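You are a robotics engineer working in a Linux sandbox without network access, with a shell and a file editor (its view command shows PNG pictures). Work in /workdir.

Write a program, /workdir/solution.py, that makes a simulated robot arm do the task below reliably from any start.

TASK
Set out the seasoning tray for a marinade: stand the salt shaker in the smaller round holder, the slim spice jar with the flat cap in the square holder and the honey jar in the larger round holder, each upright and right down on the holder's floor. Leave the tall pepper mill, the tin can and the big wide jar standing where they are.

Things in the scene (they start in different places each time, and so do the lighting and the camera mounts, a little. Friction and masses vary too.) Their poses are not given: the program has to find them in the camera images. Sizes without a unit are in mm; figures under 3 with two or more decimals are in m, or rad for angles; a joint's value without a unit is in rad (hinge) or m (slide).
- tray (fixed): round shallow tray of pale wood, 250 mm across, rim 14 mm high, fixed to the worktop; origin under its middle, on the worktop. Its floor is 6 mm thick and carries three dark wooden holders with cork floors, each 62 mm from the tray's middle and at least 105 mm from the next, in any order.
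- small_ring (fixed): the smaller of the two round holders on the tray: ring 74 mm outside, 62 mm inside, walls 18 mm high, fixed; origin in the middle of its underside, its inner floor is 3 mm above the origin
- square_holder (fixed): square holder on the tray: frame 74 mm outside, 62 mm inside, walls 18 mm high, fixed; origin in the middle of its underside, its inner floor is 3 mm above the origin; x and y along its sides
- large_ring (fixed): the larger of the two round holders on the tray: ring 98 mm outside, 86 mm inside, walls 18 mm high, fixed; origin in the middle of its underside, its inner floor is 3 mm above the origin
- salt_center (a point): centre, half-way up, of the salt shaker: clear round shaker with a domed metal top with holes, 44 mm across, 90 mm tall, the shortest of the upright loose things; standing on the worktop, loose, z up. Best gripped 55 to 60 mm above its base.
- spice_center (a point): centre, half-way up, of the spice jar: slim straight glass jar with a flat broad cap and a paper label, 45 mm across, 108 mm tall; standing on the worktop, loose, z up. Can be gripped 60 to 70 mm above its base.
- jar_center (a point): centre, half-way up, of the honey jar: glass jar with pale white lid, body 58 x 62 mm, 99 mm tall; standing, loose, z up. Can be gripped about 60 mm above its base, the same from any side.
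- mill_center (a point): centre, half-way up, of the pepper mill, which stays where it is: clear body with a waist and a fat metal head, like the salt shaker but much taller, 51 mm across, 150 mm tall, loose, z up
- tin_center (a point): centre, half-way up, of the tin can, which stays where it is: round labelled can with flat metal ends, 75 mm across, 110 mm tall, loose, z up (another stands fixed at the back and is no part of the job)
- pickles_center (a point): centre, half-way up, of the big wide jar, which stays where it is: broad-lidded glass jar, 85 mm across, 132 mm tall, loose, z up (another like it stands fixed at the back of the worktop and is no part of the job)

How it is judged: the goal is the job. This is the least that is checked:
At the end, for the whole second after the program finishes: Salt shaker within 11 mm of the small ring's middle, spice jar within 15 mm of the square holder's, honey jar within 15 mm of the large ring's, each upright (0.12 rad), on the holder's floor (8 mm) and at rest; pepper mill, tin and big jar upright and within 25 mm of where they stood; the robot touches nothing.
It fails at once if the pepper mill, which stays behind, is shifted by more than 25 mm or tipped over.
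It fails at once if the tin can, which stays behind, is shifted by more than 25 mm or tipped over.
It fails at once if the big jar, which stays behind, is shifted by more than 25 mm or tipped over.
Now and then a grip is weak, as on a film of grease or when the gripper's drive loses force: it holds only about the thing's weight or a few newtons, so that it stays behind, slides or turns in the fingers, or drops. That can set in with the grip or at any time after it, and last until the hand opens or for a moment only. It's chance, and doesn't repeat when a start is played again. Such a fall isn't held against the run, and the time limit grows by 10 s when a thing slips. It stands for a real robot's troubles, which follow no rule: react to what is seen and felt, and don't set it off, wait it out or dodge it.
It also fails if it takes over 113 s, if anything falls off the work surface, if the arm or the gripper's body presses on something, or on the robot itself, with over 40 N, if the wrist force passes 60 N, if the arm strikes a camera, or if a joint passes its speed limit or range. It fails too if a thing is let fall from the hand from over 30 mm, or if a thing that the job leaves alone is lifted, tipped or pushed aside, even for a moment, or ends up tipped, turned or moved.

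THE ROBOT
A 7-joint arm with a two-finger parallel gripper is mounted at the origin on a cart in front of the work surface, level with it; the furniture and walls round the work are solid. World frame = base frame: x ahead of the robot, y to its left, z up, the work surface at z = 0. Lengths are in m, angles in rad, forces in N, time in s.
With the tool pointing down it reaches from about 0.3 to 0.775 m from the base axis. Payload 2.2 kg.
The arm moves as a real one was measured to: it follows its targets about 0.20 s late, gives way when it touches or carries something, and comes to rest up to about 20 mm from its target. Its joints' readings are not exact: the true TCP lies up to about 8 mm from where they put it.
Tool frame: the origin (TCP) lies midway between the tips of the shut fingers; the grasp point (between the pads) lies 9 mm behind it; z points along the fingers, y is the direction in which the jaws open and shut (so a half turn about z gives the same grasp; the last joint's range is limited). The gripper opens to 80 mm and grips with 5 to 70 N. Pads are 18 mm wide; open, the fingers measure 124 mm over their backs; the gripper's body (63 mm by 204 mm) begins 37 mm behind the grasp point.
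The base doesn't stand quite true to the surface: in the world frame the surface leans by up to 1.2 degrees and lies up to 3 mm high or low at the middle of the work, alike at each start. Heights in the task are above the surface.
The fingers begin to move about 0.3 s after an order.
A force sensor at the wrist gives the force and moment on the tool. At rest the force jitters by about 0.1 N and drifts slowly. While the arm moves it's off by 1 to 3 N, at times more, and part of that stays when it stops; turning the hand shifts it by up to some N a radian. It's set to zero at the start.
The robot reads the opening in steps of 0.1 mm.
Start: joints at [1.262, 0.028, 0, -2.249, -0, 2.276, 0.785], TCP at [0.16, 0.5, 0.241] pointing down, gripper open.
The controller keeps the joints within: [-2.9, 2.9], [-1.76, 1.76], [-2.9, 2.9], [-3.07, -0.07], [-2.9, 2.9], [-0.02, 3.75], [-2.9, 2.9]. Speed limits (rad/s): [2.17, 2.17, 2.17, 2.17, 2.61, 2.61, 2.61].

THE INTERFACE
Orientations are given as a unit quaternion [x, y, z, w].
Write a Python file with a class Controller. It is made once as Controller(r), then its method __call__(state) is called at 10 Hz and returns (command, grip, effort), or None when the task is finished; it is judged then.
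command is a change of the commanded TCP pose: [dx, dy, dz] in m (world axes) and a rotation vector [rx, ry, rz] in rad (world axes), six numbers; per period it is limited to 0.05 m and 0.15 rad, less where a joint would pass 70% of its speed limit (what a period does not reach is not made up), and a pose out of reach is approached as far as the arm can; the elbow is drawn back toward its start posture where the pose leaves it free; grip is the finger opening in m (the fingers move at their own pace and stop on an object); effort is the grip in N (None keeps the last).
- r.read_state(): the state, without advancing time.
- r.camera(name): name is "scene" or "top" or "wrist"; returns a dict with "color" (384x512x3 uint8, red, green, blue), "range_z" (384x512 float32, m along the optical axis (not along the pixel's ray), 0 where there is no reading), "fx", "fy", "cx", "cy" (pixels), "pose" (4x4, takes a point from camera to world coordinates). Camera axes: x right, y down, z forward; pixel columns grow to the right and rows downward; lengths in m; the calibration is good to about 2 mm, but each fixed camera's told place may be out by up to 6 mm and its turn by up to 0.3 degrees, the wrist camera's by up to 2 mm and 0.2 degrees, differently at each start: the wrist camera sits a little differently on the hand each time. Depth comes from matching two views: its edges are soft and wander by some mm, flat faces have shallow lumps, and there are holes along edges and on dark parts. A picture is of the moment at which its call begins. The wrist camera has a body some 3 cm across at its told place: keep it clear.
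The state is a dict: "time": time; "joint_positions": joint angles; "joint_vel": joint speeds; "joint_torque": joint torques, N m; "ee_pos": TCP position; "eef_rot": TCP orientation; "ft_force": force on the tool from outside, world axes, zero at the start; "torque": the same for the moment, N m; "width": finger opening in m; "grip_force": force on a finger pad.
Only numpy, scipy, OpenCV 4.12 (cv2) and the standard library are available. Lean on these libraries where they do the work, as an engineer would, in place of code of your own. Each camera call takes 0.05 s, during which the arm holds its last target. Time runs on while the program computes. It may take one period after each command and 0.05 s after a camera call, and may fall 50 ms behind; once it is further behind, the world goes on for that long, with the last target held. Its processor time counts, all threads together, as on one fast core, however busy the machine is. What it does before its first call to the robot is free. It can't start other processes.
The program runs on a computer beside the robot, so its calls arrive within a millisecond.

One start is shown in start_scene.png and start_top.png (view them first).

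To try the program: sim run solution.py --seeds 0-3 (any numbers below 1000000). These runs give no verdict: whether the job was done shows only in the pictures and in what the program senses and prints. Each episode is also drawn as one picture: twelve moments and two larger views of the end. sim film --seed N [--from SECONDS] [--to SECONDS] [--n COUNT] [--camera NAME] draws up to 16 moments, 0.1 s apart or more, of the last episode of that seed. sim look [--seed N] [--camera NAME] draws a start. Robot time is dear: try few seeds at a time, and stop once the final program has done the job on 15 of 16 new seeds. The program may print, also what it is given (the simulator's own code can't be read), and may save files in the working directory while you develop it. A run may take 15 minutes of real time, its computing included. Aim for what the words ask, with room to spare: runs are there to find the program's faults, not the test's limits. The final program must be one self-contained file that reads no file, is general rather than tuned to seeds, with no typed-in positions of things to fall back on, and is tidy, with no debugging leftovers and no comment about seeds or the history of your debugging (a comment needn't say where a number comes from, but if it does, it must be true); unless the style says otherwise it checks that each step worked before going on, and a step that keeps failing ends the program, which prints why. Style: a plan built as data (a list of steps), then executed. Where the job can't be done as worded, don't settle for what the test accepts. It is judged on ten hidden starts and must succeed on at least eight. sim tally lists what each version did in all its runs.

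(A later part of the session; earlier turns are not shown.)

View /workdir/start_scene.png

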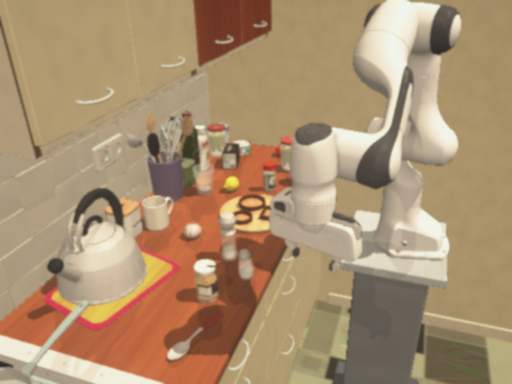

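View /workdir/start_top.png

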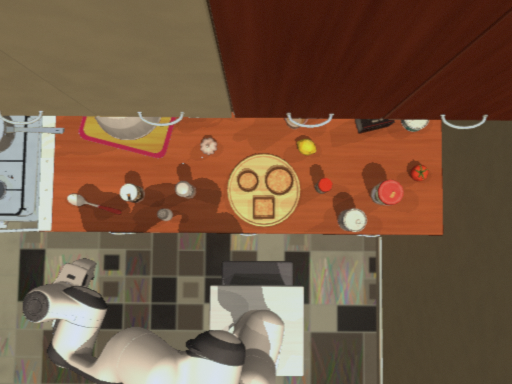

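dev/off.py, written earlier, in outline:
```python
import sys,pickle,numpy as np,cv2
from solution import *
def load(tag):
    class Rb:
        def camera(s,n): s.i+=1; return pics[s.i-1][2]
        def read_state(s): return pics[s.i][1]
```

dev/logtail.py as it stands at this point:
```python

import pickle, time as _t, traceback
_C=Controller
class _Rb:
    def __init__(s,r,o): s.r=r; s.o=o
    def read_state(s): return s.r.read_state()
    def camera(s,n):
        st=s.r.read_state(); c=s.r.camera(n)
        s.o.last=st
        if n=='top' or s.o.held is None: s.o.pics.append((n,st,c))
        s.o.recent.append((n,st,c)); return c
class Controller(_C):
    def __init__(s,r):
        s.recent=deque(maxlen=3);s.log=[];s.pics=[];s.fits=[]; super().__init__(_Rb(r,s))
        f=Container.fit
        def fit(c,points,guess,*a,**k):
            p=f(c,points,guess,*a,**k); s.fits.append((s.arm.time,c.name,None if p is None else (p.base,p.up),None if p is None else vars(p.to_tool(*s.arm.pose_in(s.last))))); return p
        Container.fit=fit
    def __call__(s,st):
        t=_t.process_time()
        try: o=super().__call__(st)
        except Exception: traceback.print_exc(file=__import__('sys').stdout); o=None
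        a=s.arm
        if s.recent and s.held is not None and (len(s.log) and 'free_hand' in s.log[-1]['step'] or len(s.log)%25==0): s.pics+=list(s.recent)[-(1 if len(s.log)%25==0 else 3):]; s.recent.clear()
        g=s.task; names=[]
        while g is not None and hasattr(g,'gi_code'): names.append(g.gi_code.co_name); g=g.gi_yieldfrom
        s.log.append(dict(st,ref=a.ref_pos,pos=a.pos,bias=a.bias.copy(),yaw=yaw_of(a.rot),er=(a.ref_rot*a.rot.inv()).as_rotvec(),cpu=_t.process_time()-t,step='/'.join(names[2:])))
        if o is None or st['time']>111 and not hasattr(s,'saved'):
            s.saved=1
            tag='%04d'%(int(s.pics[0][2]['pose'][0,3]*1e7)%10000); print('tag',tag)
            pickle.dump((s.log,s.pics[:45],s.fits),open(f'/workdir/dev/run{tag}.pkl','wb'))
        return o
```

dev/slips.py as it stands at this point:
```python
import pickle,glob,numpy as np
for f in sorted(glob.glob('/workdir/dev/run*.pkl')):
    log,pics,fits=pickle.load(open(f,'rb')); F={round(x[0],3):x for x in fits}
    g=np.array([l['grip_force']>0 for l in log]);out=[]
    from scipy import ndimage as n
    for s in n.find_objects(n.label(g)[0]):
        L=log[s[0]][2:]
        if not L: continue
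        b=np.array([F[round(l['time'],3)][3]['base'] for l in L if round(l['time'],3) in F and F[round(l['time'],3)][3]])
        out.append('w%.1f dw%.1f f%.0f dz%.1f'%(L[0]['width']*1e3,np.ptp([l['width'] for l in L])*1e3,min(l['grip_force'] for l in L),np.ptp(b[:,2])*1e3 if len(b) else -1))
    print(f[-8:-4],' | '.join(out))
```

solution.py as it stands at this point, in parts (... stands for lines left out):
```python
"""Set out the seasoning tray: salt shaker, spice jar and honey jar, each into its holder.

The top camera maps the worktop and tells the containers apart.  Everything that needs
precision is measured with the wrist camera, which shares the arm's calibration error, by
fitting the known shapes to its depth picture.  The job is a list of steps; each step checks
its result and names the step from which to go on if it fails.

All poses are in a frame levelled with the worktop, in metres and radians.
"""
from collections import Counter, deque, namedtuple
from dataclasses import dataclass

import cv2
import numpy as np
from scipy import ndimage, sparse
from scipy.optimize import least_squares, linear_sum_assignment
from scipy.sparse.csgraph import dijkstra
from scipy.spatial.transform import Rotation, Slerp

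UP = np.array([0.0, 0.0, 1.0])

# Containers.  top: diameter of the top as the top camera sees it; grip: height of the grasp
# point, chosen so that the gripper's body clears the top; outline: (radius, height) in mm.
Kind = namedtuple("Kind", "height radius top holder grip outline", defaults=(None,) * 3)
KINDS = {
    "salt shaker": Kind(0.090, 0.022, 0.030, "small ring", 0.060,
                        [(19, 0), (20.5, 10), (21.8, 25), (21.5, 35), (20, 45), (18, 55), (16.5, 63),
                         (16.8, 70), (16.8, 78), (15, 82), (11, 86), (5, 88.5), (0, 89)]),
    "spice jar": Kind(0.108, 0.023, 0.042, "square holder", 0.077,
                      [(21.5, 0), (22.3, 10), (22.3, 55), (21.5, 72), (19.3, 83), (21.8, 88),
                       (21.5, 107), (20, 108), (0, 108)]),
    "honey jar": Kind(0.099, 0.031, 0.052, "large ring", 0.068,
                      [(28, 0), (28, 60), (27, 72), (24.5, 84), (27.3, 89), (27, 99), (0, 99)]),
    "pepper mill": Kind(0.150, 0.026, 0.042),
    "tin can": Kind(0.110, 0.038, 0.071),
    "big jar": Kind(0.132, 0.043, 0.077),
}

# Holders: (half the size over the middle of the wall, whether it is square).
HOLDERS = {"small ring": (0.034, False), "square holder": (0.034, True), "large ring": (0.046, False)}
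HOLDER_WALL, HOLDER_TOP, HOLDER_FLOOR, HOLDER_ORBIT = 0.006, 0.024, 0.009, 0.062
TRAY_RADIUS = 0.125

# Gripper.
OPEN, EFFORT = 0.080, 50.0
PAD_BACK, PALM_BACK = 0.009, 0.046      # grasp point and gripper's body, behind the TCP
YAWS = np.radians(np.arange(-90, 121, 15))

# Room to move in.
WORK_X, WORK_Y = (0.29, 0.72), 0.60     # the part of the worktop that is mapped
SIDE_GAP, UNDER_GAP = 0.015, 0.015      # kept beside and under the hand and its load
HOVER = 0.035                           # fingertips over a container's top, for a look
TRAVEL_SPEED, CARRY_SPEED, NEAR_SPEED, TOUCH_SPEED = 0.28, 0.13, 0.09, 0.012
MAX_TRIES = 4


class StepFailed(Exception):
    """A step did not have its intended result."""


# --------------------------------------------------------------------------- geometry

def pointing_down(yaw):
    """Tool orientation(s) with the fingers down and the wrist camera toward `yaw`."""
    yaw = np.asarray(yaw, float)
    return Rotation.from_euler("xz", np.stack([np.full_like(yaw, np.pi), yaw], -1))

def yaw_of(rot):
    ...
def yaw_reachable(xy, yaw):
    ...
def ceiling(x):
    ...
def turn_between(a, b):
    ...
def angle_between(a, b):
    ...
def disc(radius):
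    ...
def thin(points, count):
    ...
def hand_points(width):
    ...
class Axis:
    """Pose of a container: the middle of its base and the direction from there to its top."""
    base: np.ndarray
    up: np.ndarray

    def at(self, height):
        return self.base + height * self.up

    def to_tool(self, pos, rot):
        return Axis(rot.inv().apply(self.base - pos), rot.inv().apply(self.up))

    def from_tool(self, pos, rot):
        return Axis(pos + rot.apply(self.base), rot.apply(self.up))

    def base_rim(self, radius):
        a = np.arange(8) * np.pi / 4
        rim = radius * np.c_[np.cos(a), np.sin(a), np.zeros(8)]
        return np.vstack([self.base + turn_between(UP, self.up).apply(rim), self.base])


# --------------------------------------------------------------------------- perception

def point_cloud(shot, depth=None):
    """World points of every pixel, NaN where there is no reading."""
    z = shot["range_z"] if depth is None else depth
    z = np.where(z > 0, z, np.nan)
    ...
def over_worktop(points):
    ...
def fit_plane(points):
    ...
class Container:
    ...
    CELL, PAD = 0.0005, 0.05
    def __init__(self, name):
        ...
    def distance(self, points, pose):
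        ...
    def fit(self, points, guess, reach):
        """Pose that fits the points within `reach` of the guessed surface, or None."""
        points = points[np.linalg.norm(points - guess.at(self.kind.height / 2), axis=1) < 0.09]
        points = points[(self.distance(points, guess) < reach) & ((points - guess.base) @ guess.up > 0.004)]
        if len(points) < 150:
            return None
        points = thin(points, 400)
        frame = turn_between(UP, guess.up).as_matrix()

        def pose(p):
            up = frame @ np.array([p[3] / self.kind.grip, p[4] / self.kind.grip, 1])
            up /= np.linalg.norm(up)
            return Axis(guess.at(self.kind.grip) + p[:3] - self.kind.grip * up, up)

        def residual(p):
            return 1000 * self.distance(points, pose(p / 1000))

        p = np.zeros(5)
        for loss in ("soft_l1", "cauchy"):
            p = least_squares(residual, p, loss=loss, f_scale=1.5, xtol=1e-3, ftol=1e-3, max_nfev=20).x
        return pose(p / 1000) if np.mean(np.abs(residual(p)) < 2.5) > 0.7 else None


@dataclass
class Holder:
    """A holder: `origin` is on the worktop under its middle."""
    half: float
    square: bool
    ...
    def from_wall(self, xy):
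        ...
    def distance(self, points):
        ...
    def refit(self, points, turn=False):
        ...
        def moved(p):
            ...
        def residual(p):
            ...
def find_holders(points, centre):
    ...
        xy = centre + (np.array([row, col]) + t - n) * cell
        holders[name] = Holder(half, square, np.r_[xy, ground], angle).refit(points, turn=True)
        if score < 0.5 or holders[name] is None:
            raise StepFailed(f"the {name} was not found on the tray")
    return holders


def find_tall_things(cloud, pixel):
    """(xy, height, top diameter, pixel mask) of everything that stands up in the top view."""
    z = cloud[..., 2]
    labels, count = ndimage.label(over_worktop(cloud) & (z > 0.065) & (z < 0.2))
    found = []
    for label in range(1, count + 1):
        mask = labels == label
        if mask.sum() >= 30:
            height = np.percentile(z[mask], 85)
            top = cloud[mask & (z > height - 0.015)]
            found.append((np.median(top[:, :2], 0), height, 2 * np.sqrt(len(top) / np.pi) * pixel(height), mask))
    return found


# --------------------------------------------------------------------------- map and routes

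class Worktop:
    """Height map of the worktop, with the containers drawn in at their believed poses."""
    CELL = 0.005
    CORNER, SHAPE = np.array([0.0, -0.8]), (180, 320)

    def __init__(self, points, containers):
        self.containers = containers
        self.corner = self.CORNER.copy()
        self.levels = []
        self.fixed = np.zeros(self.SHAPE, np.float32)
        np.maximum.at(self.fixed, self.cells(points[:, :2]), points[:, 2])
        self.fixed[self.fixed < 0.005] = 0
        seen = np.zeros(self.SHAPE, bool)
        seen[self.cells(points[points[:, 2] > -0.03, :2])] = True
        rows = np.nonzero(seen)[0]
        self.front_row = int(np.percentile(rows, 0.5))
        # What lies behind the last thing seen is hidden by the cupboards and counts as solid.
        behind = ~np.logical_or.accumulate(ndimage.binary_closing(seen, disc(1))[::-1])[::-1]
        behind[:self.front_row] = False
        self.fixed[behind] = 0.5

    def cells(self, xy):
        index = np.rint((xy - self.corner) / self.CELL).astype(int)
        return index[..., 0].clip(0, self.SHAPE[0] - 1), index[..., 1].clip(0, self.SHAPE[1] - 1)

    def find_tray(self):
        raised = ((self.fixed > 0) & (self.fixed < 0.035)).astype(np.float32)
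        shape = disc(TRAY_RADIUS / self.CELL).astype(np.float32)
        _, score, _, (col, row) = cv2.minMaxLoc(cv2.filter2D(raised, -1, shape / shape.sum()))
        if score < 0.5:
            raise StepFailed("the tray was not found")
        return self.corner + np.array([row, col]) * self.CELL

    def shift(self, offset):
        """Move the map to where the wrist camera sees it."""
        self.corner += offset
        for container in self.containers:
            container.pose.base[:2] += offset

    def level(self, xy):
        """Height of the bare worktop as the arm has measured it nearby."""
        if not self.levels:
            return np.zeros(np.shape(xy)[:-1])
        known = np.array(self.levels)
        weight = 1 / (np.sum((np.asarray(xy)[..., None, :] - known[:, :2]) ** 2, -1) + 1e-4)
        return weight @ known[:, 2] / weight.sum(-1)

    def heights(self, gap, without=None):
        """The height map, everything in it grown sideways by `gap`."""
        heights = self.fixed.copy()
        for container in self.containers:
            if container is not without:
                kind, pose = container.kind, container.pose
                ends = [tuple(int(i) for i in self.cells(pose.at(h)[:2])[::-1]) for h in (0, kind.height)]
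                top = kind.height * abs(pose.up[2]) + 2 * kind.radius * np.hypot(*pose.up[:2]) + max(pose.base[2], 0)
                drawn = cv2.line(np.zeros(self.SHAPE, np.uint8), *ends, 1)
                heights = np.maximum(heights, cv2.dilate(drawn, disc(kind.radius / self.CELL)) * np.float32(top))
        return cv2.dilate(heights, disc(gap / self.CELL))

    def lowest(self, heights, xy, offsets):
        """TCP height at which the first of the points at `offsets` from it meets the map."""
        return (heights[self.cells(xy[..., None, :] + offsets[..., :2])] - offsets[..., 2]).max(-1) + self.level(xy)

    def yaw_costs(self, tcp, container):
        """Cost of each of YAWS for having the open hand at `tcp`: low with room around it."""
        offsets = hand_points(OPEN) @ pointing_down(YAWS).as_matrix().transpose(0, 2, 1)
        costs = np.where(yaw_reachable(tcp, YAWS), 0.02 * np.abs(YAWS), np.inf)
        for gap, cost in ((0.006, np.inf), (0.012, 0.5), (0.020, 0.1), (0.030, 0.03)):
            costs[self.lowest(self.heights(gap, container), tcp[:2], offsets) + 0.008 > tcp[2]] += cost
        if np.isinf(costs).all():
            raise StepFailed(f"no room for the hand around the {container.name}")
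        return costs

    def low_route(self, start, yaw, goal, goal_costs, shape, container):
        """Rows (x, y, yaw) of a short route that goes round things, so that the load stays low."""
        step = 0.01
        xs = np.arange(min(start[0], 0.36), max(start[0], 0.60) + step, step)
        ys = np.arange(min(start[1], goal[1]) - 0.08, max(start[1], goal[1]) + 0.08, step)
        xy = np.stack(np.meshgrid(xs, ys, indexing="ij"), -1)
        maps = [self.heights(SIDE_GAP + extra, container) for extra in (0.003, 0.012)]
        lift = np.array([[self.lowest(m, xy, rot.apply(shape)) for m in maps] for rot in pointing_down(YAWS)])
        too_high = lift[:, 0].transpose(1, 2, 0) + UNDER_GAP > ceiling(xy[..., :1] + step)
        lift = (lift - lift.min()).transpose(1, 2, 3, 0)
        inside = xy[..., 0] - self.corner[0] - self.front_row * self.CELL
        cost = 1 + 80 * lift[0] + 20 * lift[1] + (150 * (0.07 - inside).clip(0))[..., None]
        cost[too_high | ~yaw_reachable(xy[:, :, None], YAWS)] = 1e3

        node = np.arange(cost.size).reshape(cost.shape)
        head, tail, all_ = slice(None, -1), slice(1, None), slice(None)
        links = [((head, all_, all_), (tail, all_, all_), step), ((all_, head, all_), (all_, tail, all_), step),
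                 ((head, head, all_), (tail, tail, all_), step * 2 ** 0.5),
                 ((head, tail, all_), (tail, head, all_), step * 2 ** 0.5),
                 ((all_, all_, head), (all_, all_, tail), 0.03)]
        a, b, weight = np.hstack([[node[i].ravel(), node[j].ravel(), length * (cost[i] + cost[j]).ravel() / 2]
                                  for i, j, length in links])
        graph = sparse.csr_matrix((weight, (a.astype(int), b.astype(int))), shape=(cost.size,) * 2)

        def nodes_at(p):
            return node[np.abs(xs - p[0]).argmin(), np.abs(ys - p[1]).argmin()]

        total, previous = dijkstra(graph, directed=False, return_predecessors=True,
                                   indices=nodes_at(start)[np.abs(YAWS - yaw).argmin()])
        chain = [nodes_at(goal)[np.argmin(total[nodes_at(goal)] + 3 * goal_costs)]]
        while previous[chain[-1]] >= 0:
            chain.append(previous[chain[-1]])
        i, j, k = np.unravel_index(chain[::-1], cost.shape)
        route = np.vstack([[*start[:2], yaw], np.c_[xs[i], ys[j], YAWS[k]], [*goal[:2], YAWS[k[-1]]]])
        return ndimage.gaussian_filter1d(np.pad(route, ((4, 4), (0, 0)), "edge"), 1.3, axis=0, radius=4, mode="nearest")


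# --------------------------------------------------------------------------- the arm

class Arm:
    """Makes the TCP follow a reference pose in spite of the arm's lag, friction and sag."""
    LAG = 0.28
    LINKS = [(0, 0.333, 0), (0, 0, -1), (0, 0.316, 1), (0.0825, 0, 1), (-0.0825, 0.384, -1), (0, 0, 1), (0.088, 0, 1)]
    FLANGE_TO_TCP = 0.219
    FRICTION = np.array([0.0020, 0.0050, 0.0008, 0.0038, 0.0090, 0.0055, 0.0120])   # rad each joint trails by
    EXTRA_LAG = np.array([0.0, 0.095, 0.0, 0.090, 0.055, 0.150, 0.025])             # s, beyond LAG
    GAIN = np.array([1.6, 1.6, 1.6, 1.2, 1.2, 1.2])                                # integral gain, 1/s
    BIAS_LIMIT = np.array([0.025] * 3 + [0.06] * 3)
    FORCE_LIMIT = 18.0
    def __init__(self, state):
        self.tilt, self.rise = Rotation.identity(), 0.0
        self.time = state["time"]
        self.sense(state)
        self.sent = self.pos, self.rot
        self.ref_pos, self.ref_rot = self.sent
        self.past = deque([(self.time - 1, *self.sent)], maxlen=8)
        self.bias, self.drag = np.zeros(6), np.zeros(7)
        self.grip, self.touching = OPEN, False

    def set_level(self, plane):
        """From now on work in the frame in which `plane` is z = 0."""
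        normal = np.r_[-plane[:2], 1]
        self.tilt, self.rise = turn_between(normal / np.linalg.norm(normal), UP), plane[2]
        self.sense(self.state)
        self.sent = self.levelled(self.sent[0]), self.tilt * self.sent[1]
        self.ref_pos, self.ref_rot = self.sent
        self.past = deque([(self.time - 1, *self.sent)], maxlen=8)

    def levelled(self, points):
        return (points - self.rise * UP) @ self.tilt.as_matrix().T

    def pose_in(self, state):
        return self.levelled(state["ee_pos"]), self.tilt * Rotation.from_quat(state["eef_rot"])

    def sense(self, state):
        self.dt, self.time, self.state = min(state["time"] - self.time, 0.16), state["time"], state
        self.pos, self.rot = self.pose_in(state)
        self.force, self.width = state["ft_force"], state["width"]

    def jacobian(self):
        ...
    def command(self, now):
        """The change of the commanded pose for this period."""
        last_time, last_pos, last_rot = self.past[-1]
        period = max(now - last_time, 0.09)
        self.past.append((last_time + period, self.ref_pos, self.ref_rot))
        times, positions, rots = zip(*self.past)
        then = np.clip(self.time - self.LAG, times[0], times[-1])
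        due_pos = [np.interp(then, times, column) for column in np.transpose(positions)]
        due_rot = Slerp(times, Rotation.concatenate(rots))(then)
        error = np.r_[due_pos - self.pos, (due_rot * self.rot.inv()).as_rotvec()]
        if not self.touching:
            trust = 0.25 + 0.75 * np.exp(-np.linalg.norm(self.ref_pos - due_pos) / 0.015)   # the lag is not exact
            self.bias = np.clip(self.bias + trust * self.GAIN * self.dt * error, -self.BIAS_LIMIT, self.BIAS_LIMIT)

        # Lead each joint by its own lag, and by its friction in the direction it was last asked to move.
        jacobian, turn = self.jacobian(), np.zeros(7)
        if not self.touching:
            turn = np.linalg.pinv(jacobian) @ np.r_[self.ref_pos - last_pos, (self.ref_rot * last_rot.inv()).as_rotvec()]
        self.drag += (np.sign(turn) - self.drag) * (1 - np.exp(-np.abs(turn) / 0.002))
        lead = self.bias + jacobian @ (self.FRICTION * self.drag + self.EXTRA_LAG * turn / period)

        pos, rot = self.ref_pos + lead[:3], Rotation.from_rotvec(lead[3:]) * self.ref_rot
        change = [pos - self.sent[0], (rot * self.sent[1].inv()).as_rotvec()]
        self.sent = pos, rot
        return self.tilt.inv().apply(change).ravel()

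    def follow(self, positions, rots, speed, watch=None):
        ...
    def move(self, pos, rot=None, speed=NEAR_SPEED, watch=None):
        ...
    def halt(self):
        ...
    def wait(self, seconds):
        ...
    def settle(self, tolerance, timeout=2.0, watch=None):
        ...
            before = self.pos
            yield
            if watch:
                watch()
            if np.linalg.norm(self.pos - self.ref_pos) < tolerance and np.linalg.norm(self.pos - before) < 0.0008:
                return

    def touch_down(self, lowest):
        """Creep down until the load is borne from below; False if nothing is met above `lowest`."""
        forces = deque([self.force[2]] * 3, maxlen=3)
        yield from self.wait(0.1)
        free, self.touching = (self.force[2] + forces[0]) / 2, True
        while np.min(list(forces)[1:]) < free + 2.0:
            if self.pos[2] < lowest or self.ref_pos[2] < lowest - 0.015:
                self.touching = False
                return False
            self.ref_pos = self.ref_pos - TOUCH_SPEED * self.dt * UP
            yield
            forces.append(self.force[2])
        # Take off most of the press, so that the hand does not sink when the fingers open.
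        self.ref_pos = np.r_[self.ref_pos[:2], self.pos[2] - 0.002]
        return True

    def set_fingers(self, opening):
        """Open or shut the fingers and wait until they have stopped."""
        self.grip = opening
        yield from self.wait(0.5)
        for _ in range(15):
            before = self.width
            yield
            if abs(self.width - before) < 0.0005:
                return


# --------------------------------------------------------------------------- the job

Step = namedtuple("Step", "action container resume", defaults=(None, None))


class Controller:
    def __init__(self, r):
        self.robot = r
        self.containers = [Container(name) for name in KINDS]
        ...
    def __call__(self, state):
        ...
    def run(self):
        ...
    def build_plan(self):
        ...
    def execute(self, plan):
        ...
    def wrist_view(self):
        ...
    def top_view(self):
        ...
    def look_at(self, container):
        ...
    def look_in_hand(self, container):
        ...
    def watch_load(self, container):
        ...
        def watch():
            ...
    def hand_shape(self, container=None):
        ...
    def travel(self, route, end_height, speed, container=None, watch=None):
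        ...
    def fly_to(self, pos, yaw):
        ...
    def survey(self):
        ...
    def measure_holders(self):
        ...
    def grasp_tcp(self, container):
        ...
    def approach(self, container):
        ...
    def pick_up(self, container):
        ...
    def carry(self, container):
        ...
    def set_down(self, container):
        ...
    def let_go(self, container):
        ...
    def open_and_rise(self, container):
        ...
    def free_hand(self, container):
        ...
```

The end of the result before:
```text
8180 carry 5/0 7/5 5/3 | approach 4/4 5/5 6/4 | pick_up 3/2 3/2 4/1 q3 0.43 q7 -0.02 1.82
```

```bash
cd /workdir; python3 - <<'E'
s=open('/workdir/solution.py').read()
def rep(a,b):
    global s
    assert s.count(a)==1,(s.count(a),a)
    s=s.replace(a,b)
def between(a,b,new):
    global s
    i=s.index(a); j=s.index(b,i) if b else len(s)
    s=s[:i]+new+s[j:]
rep("""its result and names the step from which to go on if it fails.""","""its result, and after a failure the container is stood down safely and gripped afresh.""")
rep("MAX_TRIES = 4\n","UPRIGHT, FALLEN = 0.15, 0.7             # lean below which a container stands, above which it lies\nMAX_TRIES = 4\n")
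rep('''    def to_tool(self''','''    @property
    def lean(self):
        return angle_between(self.up, UP)

    def to_tool(self''')
rep('''        return pose(p / 1000) if np.mean(np.abs(residual(p)) < 2.5) > 0.7 else None
''','''        return pose(p / 1000) if np.mean(np.abs(residual(p)) < 2.5) > 0.7 else None

    def best_fit(self, points, guesses):
        """Of the fits from several guesses, the one that explains most of the points, or None."""
        points = thin(points, 2500)
        poses = [pose for guess in guesses if (pose := self.fit(points, guess, 0.02))]
        return max(poses, key=lambda pose: np.exp(-(self.distance(points, pose) / 0.002) ** 2).sum(), default=None)
''')
rep('''    def level(self, xy):''','''    def draw_holder(self, holder):
        xy = self.corner + np.moveaxis(np.indices(self.SHAPE), 0, -1) * self.CELL
        self.fixed[holder.from_wall(xy) < HOLDER_WALL * 0.6] = HOLDER_TOP

    def from_front(self, xy):
        """Distance from the worktop's front edge."""
        return xy[..., 0] - self.corner[0] - self.front_row * self.CELL

    def level(self, xy):''')
rep('''        inside = xy[..., 0] - self.corner[0] - self.front_row * self.CELL
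''','')
rep("(0.07 - inside)","(0.07 - self.from_front(xy))")
rep("goal_costs, shape, container):","goal_costs, shape, container, slack):")
rep("for extra in (0.003, 0.012)]","for extra in (slack, slack + 0.01)]")
rep('''    def yaw_costs(''','''    def clear_heights(self, route, shape, container=None):
        """TCP heights that clear the map along a route of (x, y, yaw) rows."""
        offsets = shape @ pointing_down(route[:, 2]).as_matrix().transpose(0, 2, 1)
        return self.lowest(self.heights(SIDE_GAP, container), route[:, :2], offsets) + UNDER_GAP

    def unexplained(self, points, container):
        """The largest lump of points that is not on the map, `container` left out."""
        points = points[over_worktop(points)]
        floor = self.heights(0.008, container)[self.cells(points[:, :2])] + self.level(container.pose.base[:2])
        points = points[points[:, 2] > floor + 0.01]
        cells, counts = self.cells(points[:, :2]), np.zeros(self.SHAPE)
        np.add.at(counts, cells, 1)
        labels = ndimage.label(counts > 3)[0][cells]
        return points[labels == np.bincount(labels[labels > 0], minlength=2)[1:].argmax() + 1]

    def resting_place(self, container, tcp, rot, shape, holder):
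        """The nearest level spot to which the load can be taken without lifting it, or None.

        Its own holder is preferred to the bare worktop."""
        base = container.pose.base[:2]
        spots = base + np.mgrid[-12:13, -12:13].reshape(2, -1).T * 0.008
        bare = self.heights(container.kind.radius + 0.006, container)[self.cells(spots)] < 0.007
        spots = spots[bare & (self.from_front(spots) > 0.035)]
        spots = np.vstack([holder.origin + HOLDER_FLOOR * UP, np.c_[spots, self.level(spots)]])
        moves = spots[:, :2] - base
        cost = np.linalg.norm(moves, axis=1)
        cost[0] -= 0.04
        heights = self.heights(0.005, container)
        way = self.lowest(heights, tcp[:2] + np.linspace(0, moves, 16), rot.apply(shape))
        cost[way.max(0) > np.maximum(tcp[2], way[0]) + 0.003] = np.inf
        room = self.lowest(heights, tcp[:2] + moves, rot.apply(hand_points(OPEN)))
        cost[room > tcp[2] + spots[:, 2] - container.pose.base[2] - 0.005] = np.inf
        return spots[cost.argmin()] if cost.min() < 0.12 else None

    def yaw_costs(''')
rep('''    FORCE_LIMIT = 18.0''','''    FORCE_LIMIT = 12.0                                                              # N of change during a move''')
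rep('''        self.force, self.width = state["ft_force"], state["width"]''','''        self.force, self.width, self.squeeze = state["ft_force"], state["width"], state["grip_force"]''')
between("Step = namedtuple",None,'''Step = namedtuple("Step", "action container", defaults=(None,))


class Controller:
    def __init__(self, r):
        self.robot = r
        self.containers = [Container(name) for name in KINDS]
        self.arm = self.worktop = self.tray = self.holders = self.task = None
        self.held = None    # pose of the load in the tool frame

    def __call__(self, state):
        if self.arm is None:
            self.arm, self.task = Arm(state), self.run()
        self.arm.sense(state)
        try:
            next(self.task)
        except StopIteration:
            return None
        return self.arm.command(self.robot.read_state()["time"]), self.arm.grip, EFFORT

    # ---- the plan

    def run(self):
        if (yield from self.execute([Step(self.survey), Step(self.measure_holders)])):
            if (yield from self.execute(self.build_plan())):
                print(f"{self.arm.time:.1f} s: done, all three stand in their holders")

    def build_plan(self):
        """Nearest container first: each one taken clears the way for those behind it."""
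        wanted = sorted((c for c in self.containers if c.kind.holder),
                        key=lambda c: np.linalg.norm(c.pose.base[:2] - self.tray))
        actions = (self.approach, self.pick_up, self.carry, self.set_down, self.let_go, self.confirm)
        return [Step(action, container) for container in wanted for action in actions]

    def execute(self, plan):
        """Run the steps in turn; False if one of them keeps failing."""
        failures, index = Counter(), 0
        while index < len(plan):
            action, container = plan[index]
            try:
                yield from (action(container) if container else action())
                index += 1
            except StepFailed as why:
                title = action.__name__.replace("_", " ")
                print(f"{self.arm.time:.1f} s: step '{title}' failed: {why}")
                failures[index] += 1
                if container:
                    yield from self.recover(container)
                if failures[index] == MAX_TRIES:
                    print(f"Giving up: step '{title}' failed {MAX_TRIES} times, last because {why}.")
                    return False
                if container:
                    index = plan.index(Step(self.confirm if self.is_seated(container) else self.approach, container))
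        return True

    # ---- looking

    def wrist_view(self):
        """Points seen by the wrist camera, without the fingers, and the TCP pose at that moment."""
        pos, rot = self.arm.pose_in(self.robot.read_state())
        shot = self.robot.camera("wrist")
        halved = {**shot, **{key: shot[key] / 2 for key in ("fx", "fy", "cx", "cy")}}
        points = point_cloud(halved, shot["range_z"][::2, ::2]).reshape(-1, 3)
        points = self.arm.levelled(points[np.isfinite(points[:, 0])])
        x, y, z = ((points - pos) @ rot.as_matrix()).T
        finger = (np.abs(x) < 0.018) & (np.abs(np.abs(y) - self.arm.width / 2 - 0.015) < 0.019) & (z < 0.006)
        return points[~finger], pos, rot

    def top_view(self):
        """Points seen by the top camera, averaged over a few pictures, and its pixel size by height."""
        shots = [self.robot.camera("top") for _ in range(3)]
        depths = np.array([shot["range_z"] for shot in shots])
        depth = cv2.medianBlur(depths.sum(0) / np.maximum((depths > 0).sum(0), 1).astype(np.float32), 3)
        cloud = point_cloud(shots[0], depth)
        cloud[ndimage.binary_dilation(cloud[..., 2] > 0.3, iterations=3)] = np.nan    # cupboards' blurred edges
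        return cloud, lambda height: (shots[0]["pose"][2, 3] - height) / shots[0]["fx"]

    def look_at(self, container):
        """Measure a container that is under the hand, or near it; False if it is not seen."""
        points, kind = self.wrist_view()[0], container.kind
        pose = container.fit(points[points[:, 2] > ABOVE_TRAY], container.pose, 0.022)
        lump = self.worktop.unexplained(points, container)
        if len(lump) > 150 and (pose is None or np.mean(np.abs(container.distance(lump, pose)) < 0.004) < 0.75):
            pose = container.best_fit(lump, guesses_for(lump, kind))
        container.pose = pose or container.pose
        return pose is not None

    def look_in_hand(self, container):
        """The wrist view and the load's pose in the hand; fails if the grip has let it slip."""
        if self.arm.squeeze < WEAK_GRIP or self.arm.width < 1.2 * container.kind.radius:
            raise StepFailed(f"the grip on the {container.name} has gone slack")
        points, pos, rot = self.wrist_view()
        pose = container.fit(points[points[:, 2] > ABOVE_TRAY], self.held.from_tool(pos, rot), 0.012)
        if pose is None:
            raise StepFailed(f"the {container.name} has slipped from its place in the hand")
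        container.pose, now = pose, pose.to_tool(pos, rot)
        shift = np.linalg.norm(now.at(container.kind.grip) - self.held.at(container.kind.grip))
        if shift > 0.005 or angle_between(now.up, self.held.up) > 0.12:
            raise StepFailed(f"the {container.name} has slipped in the fingers")
        return points, now

    def watch_load(self, container):
        """A check to be made in each period while the load moves."""
        def watch():
            try:
                self.look_in_hand(container)
            except StepFailed:
                self.arm.halt()
                raise
        return watch

    def seating(self, container):
        """How far the container is from its holder's middle, and above its floor."""
        off = container.pose.base - self.holders[container.kind.holder].origin - HOLDER_FLOOR * UP
        return np.hypot(*off[:2]), off[2]

    def is_seated(self, container):
        aside, above = self.seating(container)
        return aside < container.kind.play and abs(above) < 0.005 and container.pose.lean < 0.11

    # ---- moving about

    def loaded_shape(self, container):
        return np.vstack([hand_points(self.arm.width), self.held.base_rim(container.kind.radius)])

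    def travel(self, route, z, slope, speed, watch=None):
        """Follow a route of (x, y, yaw) rows, no lower than `z`, on ramps no steeper than `slope`."""
        arm, xy, rots = self.arm, route[:, :2], pointing_down(route[:, 2])
        along = np.r_[0, np.cumsum(np.linalg.norm(np.diff(route * [1, 1, 0.1], axis=0), axis=1))]
        z = (z - slope * (np.abs(along - along[:, None]) - 0.01).clip(0)).max(1)
        if np.any(z > ceiling(xy[:, 0]) + 0.01):
            raise StepFailed("the way leads too near the cupboards")
        if z[0] > arm.ref_pos[2] + 0.003:
            yield from arm.move(np.r_[xy[0], z[0]], rots[0], watch=watch)
        yield from arm.follow(np.vstack([arm.ref_pos, np.c_[xy, z]]),
                              Rotation.concatenate([arm.ref_rot, rots]), speed, watch)

    def fly_to(self, pos, yaw):
        """Take the empty hand to `pos`, over everything on the way."""
        start = self.arm.ref_pos
        route = np.linspace([*start[:2], yaw_of(self.arm.ref_rot)], [*pos[:2], yaw], 60)
        z = self.worktop.clear_heights(route, hand_points(OPEN))
        z = np.maximum(z, np.minimum(np.linspace(start[2], pos[2], len(z)), ceiling(route[:, 0])))
        yield from self.travel(route, z, 0.4, TRAVEL_SPEED)
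        if self.arm.ref_pos[2] > pos[2] + 0.003:
            yield from self.arm.move(pos, speed=0.15)

    def lower_onto(self, floor, held):
        """Lower the load until it is borne; returns how far above `floor` that was."""
        arm = self.arm
        seated = floor - arm.ref_rot.apply(held.base)
        if arm.ref_pos[2] > seated[2] + 0.005:
            yield from arm.move(seated + 0.005 * UP, speed=0.04)
            yield from arm.settle(0.002, timeout=1.0)
        yield from arm.touch_down(seated[2] - 0.005)
        return arm.pos[2] - seated[2]

    # ---- steps

    def survey(self):
        """Level the frame, map the worktop and name the containers by height and width."""
        yield
        cloud, pixel = self.top_view()
        self.arm.set_level(fit_plane(cloud[over_worktop(cloud)]))
        cloud = self.arm.levelled(cloud)
        things = find_tall_things(cloud, pixel)
        misfit = np.array([[np.hypot(height - c.kind.height, top - c.kind.top) for _, height, top, _ in things]
                           for c in self.containers])
        rows, cols = linear_sum_assignment(misfit)
        if len(rows) < len(self.containers) or misfit[rows, cols].max() > 0.015:
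            raise StepFailed("the six containers were not all recognised")
        rest = over_worktop(cloud)
        for container, col in zip(self.containers, cols):
            container.pose = Axis(np.r_[things[col][0], 0], UP)
            rest &= ~ndimage.binary_dilation(things[col][3], iterations=7)
        self.worktop = Worktop(cloud[rest], self.containers)
        self.tray = self.worktop.find_tray()

    def measure_holders(self):
        """Find the holders from close by, and bring the map into line with the arm."""
        yield from self.fly_to(np.r_[self.tray[0] + 0.015, self.tray[1], 0.17], 0.0)
        yield from self.arm.settle(0.01)
        holders = find_holders(self.wrist_view()[0], self.tray)
        origins = np.array([holder.origin for holder in holders.values()])
        middle = least_squares(lambda p: np.linalg.norm(origins[:, :2] - p, axis=1) - HOLDER_ORBIT, self.tray)
        if np.abs(middle.fun).max() > 0.005:
            raise StepFailed("the holders found are not spaced round the tray's middle")
        self.worktop.shift(middle.x - self.tray)
        self.worktop.levels.append(origins.mean(0))
        for holder in holders.values():
            self.worktop.draw_holder(holder)
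        self.tray, self.holders = middle.x, holders

    def approach(self, container):
        """Hover over the container, turned so that there is room to go down, and measure it."""
        kind = container.kind
        if container.pose.lean < FALLEN:
            yaw = YAWS[self.worktop.yaw_costs(container.pose.at(kind.grip - PAD_BACK), container).argmin()]
            yield from self.fly_to(container.pose.at(kind.height) + HOVER * UP, yaw)
        yield from self.arm.settle(0.008)
        if not self.look_at(container):
            raise StepFailed(f"the {container.name} is not in sight")
        base = container.pose.base
        if container.pose.lean > FALLEN:
            raise StepFailed(f"the {container.name} lies on its side")
        if container.pose.lean < UPRIGHT and self.worktop.heights(kind.radius, container)[self.worktop.cells(base[:2])] == 0:
            self.worktop.levels.append(base)

    def pick_up(self, container):
        """Go down round the container, grip it and see that it comes up with the hand."""
        arm, kind, pose, upright = self.arm, container.kind, container.pose, self.arm.ref_rot
        up = pose.up if pose.lean > UPRIGHT else UP
        tcp = pose.at(kind.grip) - PAD_BACK * up
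        yield from arm.move(tcp + (kind.height - kind.grip + PAD_BACK + 0.012) * up, turn_between(UP, up) * upright)
        yield from arm.settle(0.003)
        yield from arm.move(tcp, speed=0.06)
        yield from arm.settle(0.0015, timeout=1.2)
        yield from arm.set_fingers(0.0)
        if not 1.2 * kind.radius < arm.width < 2.2 * kind.radius:
            raise StepFailed(f"the fingers shut to {1000 * arm.width:.0f} mm on the {container.name}")
        points, pos, rot = self.wrist_view()
        pose = container.fit(points[points[:, 2] > ABOVE_TRAY], pose, 0.012)
        if pose is None:
            raise StepFailed(f"the {container.name} is not seen between the fingers")
        self.held, watch = pose.to_tool(pos, rot), self.watch_load(container)
        lift = UNDER_GAP + 0.06 * angle_between(up, UP)
        yield from arm.move(arm.ref_pos + lift * UP, watch=watch)
        if up is not UP:
            yield from arm.move(arm.ref_pos, upright, watch=watch)
        yield from arm.settle(0.005, watch=watch)
        self.held = self.look_in_hand(container)[1]

    def carry(self, container):
        """Bring the load over its holder, by a route on which it stays low."""
        arm, shape, watch = self.arm, self.loaded_shape(container), self.watch_load(container)
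        seated = self.holders[container.kind.holder].origin + (HOLDER_FLOOR + self.held.base[2]) * UP
        yaw_costs = self.worktop.yaw_costs(seated, container)
        for slack in (0.002, 0.006, 0.012, 0.02):      # for the corners that smoothing cuts
            route = self.worktop.low_route(arm.ref_pos, yaw_of(arm.ref_rot), seated, yaw_costs, shape, container, slack)
            z = self.worktop.clear_heights(route, shape, container)
            if np.all(z <= ceiling(route[:, 0])):
                break
        yield from self.travel(route, z, 0.8, CARRY_SPEED, watch)
        yield from arm.settle(0.006, watch=watch)

    def set_down(self, container):
        """Centre the load on the holder as seen now, and lower it until the floor bears it."""
        arm, name, watch = self.arm, container.kind.holder, self.watch_load(container)
        points, held = self.look_in_hand(container)
        holder = self.holders[name].refit(points)
        if holder and np.linalg.norm(holder.origin - self.holders[name].origin) < 0.007:
            self.holders[name] = holder
        origin = self.holders[name].origin
        yield from arm.move(origin + (HOLDER_TOP + 0.007) * UP - arm.ref_rot.apply(held.base), watch=watch)
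        yield from arm.settle(0.0025, watch=watch)
        if (yield from self.lower_onto(origin + HOLDER_FLOOR * UP, held)) > 0.006:
            raise StepFailed(f"the {container.name} stopped short of the holder's floor")
        container.pose = Axis(origin + HOLDER_FLOOR * UP, UP)

    def let_go(self, container):
        """Open the fingers and draw them off the container."""
        arm, kind = self.arm, container.kind
        yield from arm.set_fingers(OPEN)
        if arm.width < OPEN - 0.008:
            raise StepFailed("the fingers did not open")
        self.held, back = None, -arm.ref_rot.apply(UP)
        rise = max(container.pose.at(kind.height)[2], kind.height) + HOVER - arm.ref_pos[2]
        if rise > 0:
            yield from arm.move(arm.ref_pos + rise * back / back[2], speed=0.12)

    def confirm(self, container):
        """See that the container stands upright on its holder's floor."""
        yield from self.arm.settle(0.01)
        if not self.look_at(container):
            raise StepFailed(f"the {container.name} is not in sight")
        aside, above = self.seating(container)
        report = (f"the {container.name} is {1000 * aside:.1f} mm from the {container.kind.holder}'s middle, "
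                  f"{1000 * above:+.1f} mm from its floor, leaning {container.pose.lean:.2f} rad")
        if not self.is_seated(container):
            raise StepFailed(report)
        print(f"{self.arm.time:.1f} s: {report}")

    # ---- after a failure

    def recover(self, container):
        """Stand down whatever is still in the fingers, let go, and see where the container is."""
        yield from self.arm.wait(0.4)
        for action in (self.stand_down, self.let_go, self.search):
            try:
                yield from action(container)
            except StepFailed as why:
                print(f"{self.arm.time:.1f} s: while recovering, {why}")

    def stand_down(self, container):
        """Put a load that is still between the fingers upright on the nearest level spot."""
        arm, kind = self.arm, container.kind
        if self.held is None:
            return
        points, pos, rot = self.wrist_view()
        was = self.held.from_tool(pos, rot)
        container.pose = Axis(np.r_[was.base[:2], self.worktop.level(was.base[:2])], UP)
        guesses = [Axis(was.at(-slide), was.up) for slide in (0, 0.012, 0.024, 0.036)]
        pose = container.best_fit(points[points[:, 2] > ABOVE_TRAY], guesses) if arm.width > kind.radius else None
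        if pose is None or pose.lean > FALLEN:
            return
        container.pose, self.held = pose, pose.to_tool(pos, rot)
        if pose.lean > UPRIGHT:
            turn = turn_between(pose.up, UP)
            yield from arm.move(pose.base + turn.apply(pos - pose.base), turn * rot)
            container.pose = Axis(pose.base, UP)
        spot = self.worktop.resting_place(container, arm.ref_pos, arm.ref_rot, self.loaded_shape(container),
                                          self.holders[kind.holder])
        if spot is None:
            spot = np.r_[pose.base[:2], container.pose.base[2] - 0.03]
        elif np.linalg.norm(spot[:2] - pose.base[:2]) > 0.003:
            yield from arm.move(np.r_[(spot - arm.ref_rot.apply(self.held.base))[:2], arm.ref_pos[2]], speed=0.06)
            yield from arm.settle(0.003)
            points, pos, rot = self.wrist_view()
            guesses = [Axis(self.held.from_tool(pos, rot).at(-slide), UP) for slide in (0, 0.015)]
            pose = container.best_fit(points[points[:, 2] > ABOVE_TRAY], guesses)
            self.held = pose.to_tool(pos, rot) if pose else self.held
        container.pose = Axis(spot, UP)
        if arm.width > kind.radius:
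            yield from self.lower_onto(spot, self.held)

    def search(self, container):
        """Look for the container under the hand, then from higher up."""
        arm = self.arm
        yield from arm.move(arm.ref_pos, pointing_down(yaw_of(arm.ref_rot)))
        yield from arm.settle(0.01)
        if not self.look_at(container):
            yield from arm.move(np.r_[arm.ref_pos[:2], min(ceiling(arm.ref_pos[0]), 0.24)], speed=0.15)
            yield from arm.settle(0.01)
            if not self.look_at(container):
                raise StepFailed(f"the {container.name} is not in sight")
''')
rep('''def find_tall_things''','''def guesses_for(lump, kind):
    """Poses from which to fit a container to a lump of points: standing, leaning and lying."""
    height = np.percentile(lump[:, 2], 98)
    top = np.r_[lump[lump[:, 2] > height - 0.012, :2].mean(0), height]
    if height > kind.height - 0.02:
        ups = [UP] + [Rotation.from_euler("yz", [0.4, turn]).apply(UP) for turn in np.arange(5) * 2 * np.pi / 5]
        return [Axis(top - kind.height * up, up) for up in ups]
    middle = lump.mean(0) - 0.7 * kind.radius * UP
    along = np.linalg.svd(lump - lump.mean(0), full_matrices=False)[2][0]
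    return [Axis(middle - up * kind.height / 2, up) for up in (along, -along)]


def find_tall_things''')
between("# Containers.","KINDS = {",'''# Containers.  top: diameter of the top as the top camera sees it; play: how far from its holder's
# middle it may stand; grip: height of the grasp point, high enough for the gripper's body to clear
# the top; outline: (radius, height) in mm.
Kind = namedtuple("Kind", "height radius top holder play grip outline", defaults=(None,) * 4)
''')
rep('"small ring", 0.060','"small ring", 0.008, 0.060');rep('"square holder", 0.077','"square holder", 0.010, 0.077');rep('"large ring", 0.068','"large ring", 0.011, 0.068')
rep("TRAY_RADIUS = 0.125\n","TRAY_RADIUS = 0.125\nABOVE_TRAY = 0.032                      # points higher than this are no part of the tray\n")
rep("OPEN, EFFORT = 0.080, 50.0","OPEN, EFFORT, WEAK_GRIP = 0.080, 50.0, 8.0")
between("    def touch_down","# ------------------------------------------------------------------------","""    def touch_down(self, lowest):
        \"\"\"Creep down until the load is borne from below, or the TCP reaches `lowest`.\"\"\"
        before = self.force[2]
        yield
        free, borne, self.touching = (before + self.force[2]) / 2, 0, True
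        while borne < 2 and self.pos[2] > lowest and self.ref_pos[2] > lowest - 0.015:
            self.ref_pos = self.ref_pos - TOUCH_SPEED * self.dt * UP
            yield
            borne = borne + 1 if self.force[2] > free + 2.0 else 0
        # Take off most of the press, so that the hand does not sink when the fingers open.
        self.ref_pos, self.touching = np.r_[self.ref_pos[:2], self.pos[2] - 0.002], False

    def set_fingers(self, opening):
        \"\"\"Open or shut the fingers and wait until they have stopped.\"\"\"
        self.grip, self.touching = opening, True
        yield from self.wait(0.5)
        for _ in range(15):
            before = self.width
            yield
            if abs(self.width - before) < 0.0005:
                break
        self.touching = False


""")
between("    def set_level","    def levelled",'''    def set_level(self, plane):
        """From now on work in the frame in which `plane` is z = 0.  The arm must not have moved yet."""
        normal = np.r_[-plane[:2], 1]
        self.tilt, self.rise = turn_between(normal / np.linalg.norm(normal), UP), plane[2]
        self.sense(self.state)
        self.ref_pos, self.ref_rot = self.sent = self.pos, self.rot
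        self.past = deque([(self.time - 1, *self.sent)], maxlen=8)

''')
between("        self.tilt, self.rise = Rotation.identity(), 0.0","        self.bias, self.drag",'''        self.time, self.state = state["time"], state
        self.set_level(np.zeros(3))
''')
rep("""        self.past.append((last_time + period, self.ref_pos, self.ref_rot))""","""        self.past.append((last_time + period, self.ref_pos, self.ref_rot))""")
open('/workdir/solution.py','w').write(s)
s=open('/workdir/dev/logtail.py').read()
s=s.replace("'free_hand'","'recover'").replace("s.fits.append((s.arm.time","s.fits.append((s.arm.time")
open('/workdir/dev/logtail.py','w').write(s)
E
cat > dev/mc.py <<'E'
import sys,glob,time,copy
sys.path.insert(0,'/workdir/dev')
from off import *
rng=np.random.default_rng(int(sys.argv[1]));bad=0;N=0;Z=[];T=[];SL=Counter();YC=[]
for f in sorted(glob.glob('/workdir/dev/run*.pkl')):
    c,log=load(f[-8:-4]);w=c.worktop;slots=np.array([k.pose.base for k in c.containers])
    for it in range(8):
        for k,p in zip(c.containers,slots[rng.permutation(6)]): k.pose=Axis(p+np.r_[rng.uniform(-.008,.008,2),0],UP)
        for st in c.build_plan()[::6]:
            k=st.container;N+=1
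            try:
                yc=w.yaw_costs(k.pose.at(k.kind.grip-.009),k);yaw=YAWS[yc.argmin()];YC.append(yc.min())
                c.arm.ref_pos=k.pose.at(k.kind.grip+.006);c.arm.ref_rot=pointing_down(yaw);c.held=Axis(np.array([0,0,k.kind.grip-.009]),-UP);c.arm.width=1.8*k.kind.radius
                def follow(p,r,*a,**kw):
                    Z.append(p[:,2].max()-c.held.base[2]);c.arm.ref_pos=p[-1];c.arm.ref_rot=r[-1];return iter(())
                c.arm.follow=follow;t=time.process_time();list(c.carry(k));T.append(time.process_time()-t)
                h=c.holders[k.kind.holder].origin;YC.append(w.yaw_costs(h+[0,0,k.kind.grip],k)[abs(YAWS-yaw_of(c.arm.ref_rot)).argmin()])
            except StepFailed as e: bad+=1;print(f,e,k.name,[(q.name,q.pose.base[:2].round(3)) for q in c.containers])
            k.pose=Axis(c.holders[k.kind.holder].origin+[0,0,.009],UP)
print(bad,N,'height pct',np.percentile(Z,[50,75,90,97,100]).round(3),'cpu',max(T),'yawcost',np.percentile(YC,[50,90,97,100]))
E
python3 dev/mc.py 0
```

```text
0 216 height pct [0.041 0.043 0.048 0.072 0.15 ] cpu 0.06113639699999984 yawcost [0.00523599 0.03141593 0.05131047 0.16141593]
```

```bash
cd /workdir; cat > dev/inject.py <<'E'

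_L=Controller
class Controller(_L):
    def __init__(s,r):
        super().__init__(r); s.rng=np.random.default_rng(); s.left=2; s.until=-1; s.t0=None; s.done=set()
    def __call__(s,st):
        o=super().__call__(st)
        if o is None: return o
        step=s.log[-1]['step']
        if step.startswith('carry') and s.left and round(st['width']*100) not in s.done:
            if s.t0 is None: s.t0=s.rng.uniform(.09,.24)
            d=np.linalg.norm(s.arm.pos[:2]-s.tray)
            if d<s.t0+.03:
                s.left-=1; s.t0=None; s.done|={round(st['width']*100)}; s.kind=s.rng.choice(['blip','drop']); s.until=st['time']+(.01 if s.kind=='blip' else .35); s.w=st['width']+(.0005 if s.kind=='blip' else .004)
                print('%.1f INJECT'%st['time'],s.kind,'dist %.3f'%d)
        if st['time']<s.until: return o[0],s.w,o[2]
        return o
E
cat solution.py dev/logtail.py dev/inject.py > dev/injected.py; sim run dev/injected.py --seeds 10-13
```

```text
seed 10: ran (65.6 s)
  peaks (forces smoothed over 0.04 s; joint_speed as a share of its limit): {'wrist_N': 5.24, 'joint_speed': 0.36}
  printed:
    12.6 INJECT blip dist 0.212
    21.4 s: the salt shaker is 1.5 mm from the small ring's middle, +1.1 mm from its floor, leaning 0.08 rad
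    33.3 INJECT blip dist 0.169
    43.2 s: the honey jar is 3.5 mm from the large ring's middle, -0.2 mm from its floor, leaning 0.02 rad
    64.2 s: the spice jar is 2.4 mm from the square holder's middle, -0.2 mm from its floor, leaning 0.02 rad
    64.2 s: done, all three stand in their holders
    tag 6617
seed 11: ran (45.15 s)
  peaks (forces smoothed over 0.04 s; joint_speed as a share of its limit): {'wrist_N': 5.33, 'joint_speed': 0.26}
  printed:
    10.9 INJECT blip dist 0.237
    20.8 s: the honey jar is 4.4 mm from the large ring's middle, -0.3 mm from its floor, leaning 0.03 rad
    31.7 INJECT drop dist 0.171
    32.1 s: step 'carry' failed: the grip on the salt shaker has gone slack
    32.7 s: while recovering, the hand ran into something
    36.0 s: step 'approach' failed: the salt shaker lies on its side
    38.0 s: step 'approach' failed: the salt shaker lies on its side
    40.0 s: step 'approach' failed: the salt shaker lies on its side
    42.0 s: step 'approach' failed: the salt shaker lies on its side
    Giving up: step 'approach' failed 4 times, last because the salt shaker lies on its side.
    tag 8259
seed 12: ran (63.53 s, 0.08 s of it while the program computed)
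  peaks (forces smoothed over 0.04 s; joint_speed as a share of its limit): {'wrist_N': 7.02, 'joint_speed': 0.26}
  printed:
    12.8 INJECT drop dist 0.196
    13.3 s: step 'carry' failed: the grip on the honey jar has gone slack
    37.5 s: the honey jar is 4.3 mm from the large ring's middle, -0.2 mm from its floor, leaning 0.01 rad
    46.5 INJECT drop dist 0.195
    47.0 s: step 'carry' failed: the grip on the salt shaker has gone slack
    54.2 s: step 'approach' failed: the salt shaker lies on its side
    56.2 s: step 'approach' failed: the salt shaker lies on its side
    58.2 s: step 'approach' failed: the salt shaker lies on its side
    60.2 s: step 'approach' failed: the salt shaker lies on its side
    Giving up: step 'approach' failed 4 times, last because the salt shaker lies on its side.
    tag 6364
seed 13: ran (80.85 s)
  peaks (forces smoothed over 0.04 s; joint_speed as a share of its limit): {'wrist_N': 6.98, 'joint_speed': 0.5}
  printed:
    10.8 s: step 'pick up' failed: the grip on the salt shaker has gone slack
    28.1 INJECT drop dist 0.108
    28.5 s: step 'carry' failed: the grip on the salt shaker has gone slack
    37.4 s: the salt shaker is 2.4 mm from the small ring's middle, +2.1 mm from its floor, leaning 0.04 rad
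    48.9 INJECT blip dist 0.224
    57.8 s: the spice jar is 2.9 mm from the square holder's middle, +0.0 mm from its floor, leaning 0.03 rad
    79.5 s: the honey jar is 1.3 mm from the large ring's middle, +0.2 mm from its floor, leaning 0.02 rad
    79.5 s: done, all three stand in their holders
    tag 7047
seed 10 drawn, picture: /workdir/pics/film_23_10.png
seed 11 drawn, picture: /workdir/pics/film_23_11.png
seed 12 drawn, picture: /workdir/pics/film_23_12.png
seed 13 drawn, picture: /workdir/pics/film_23_13.png
4 run
```

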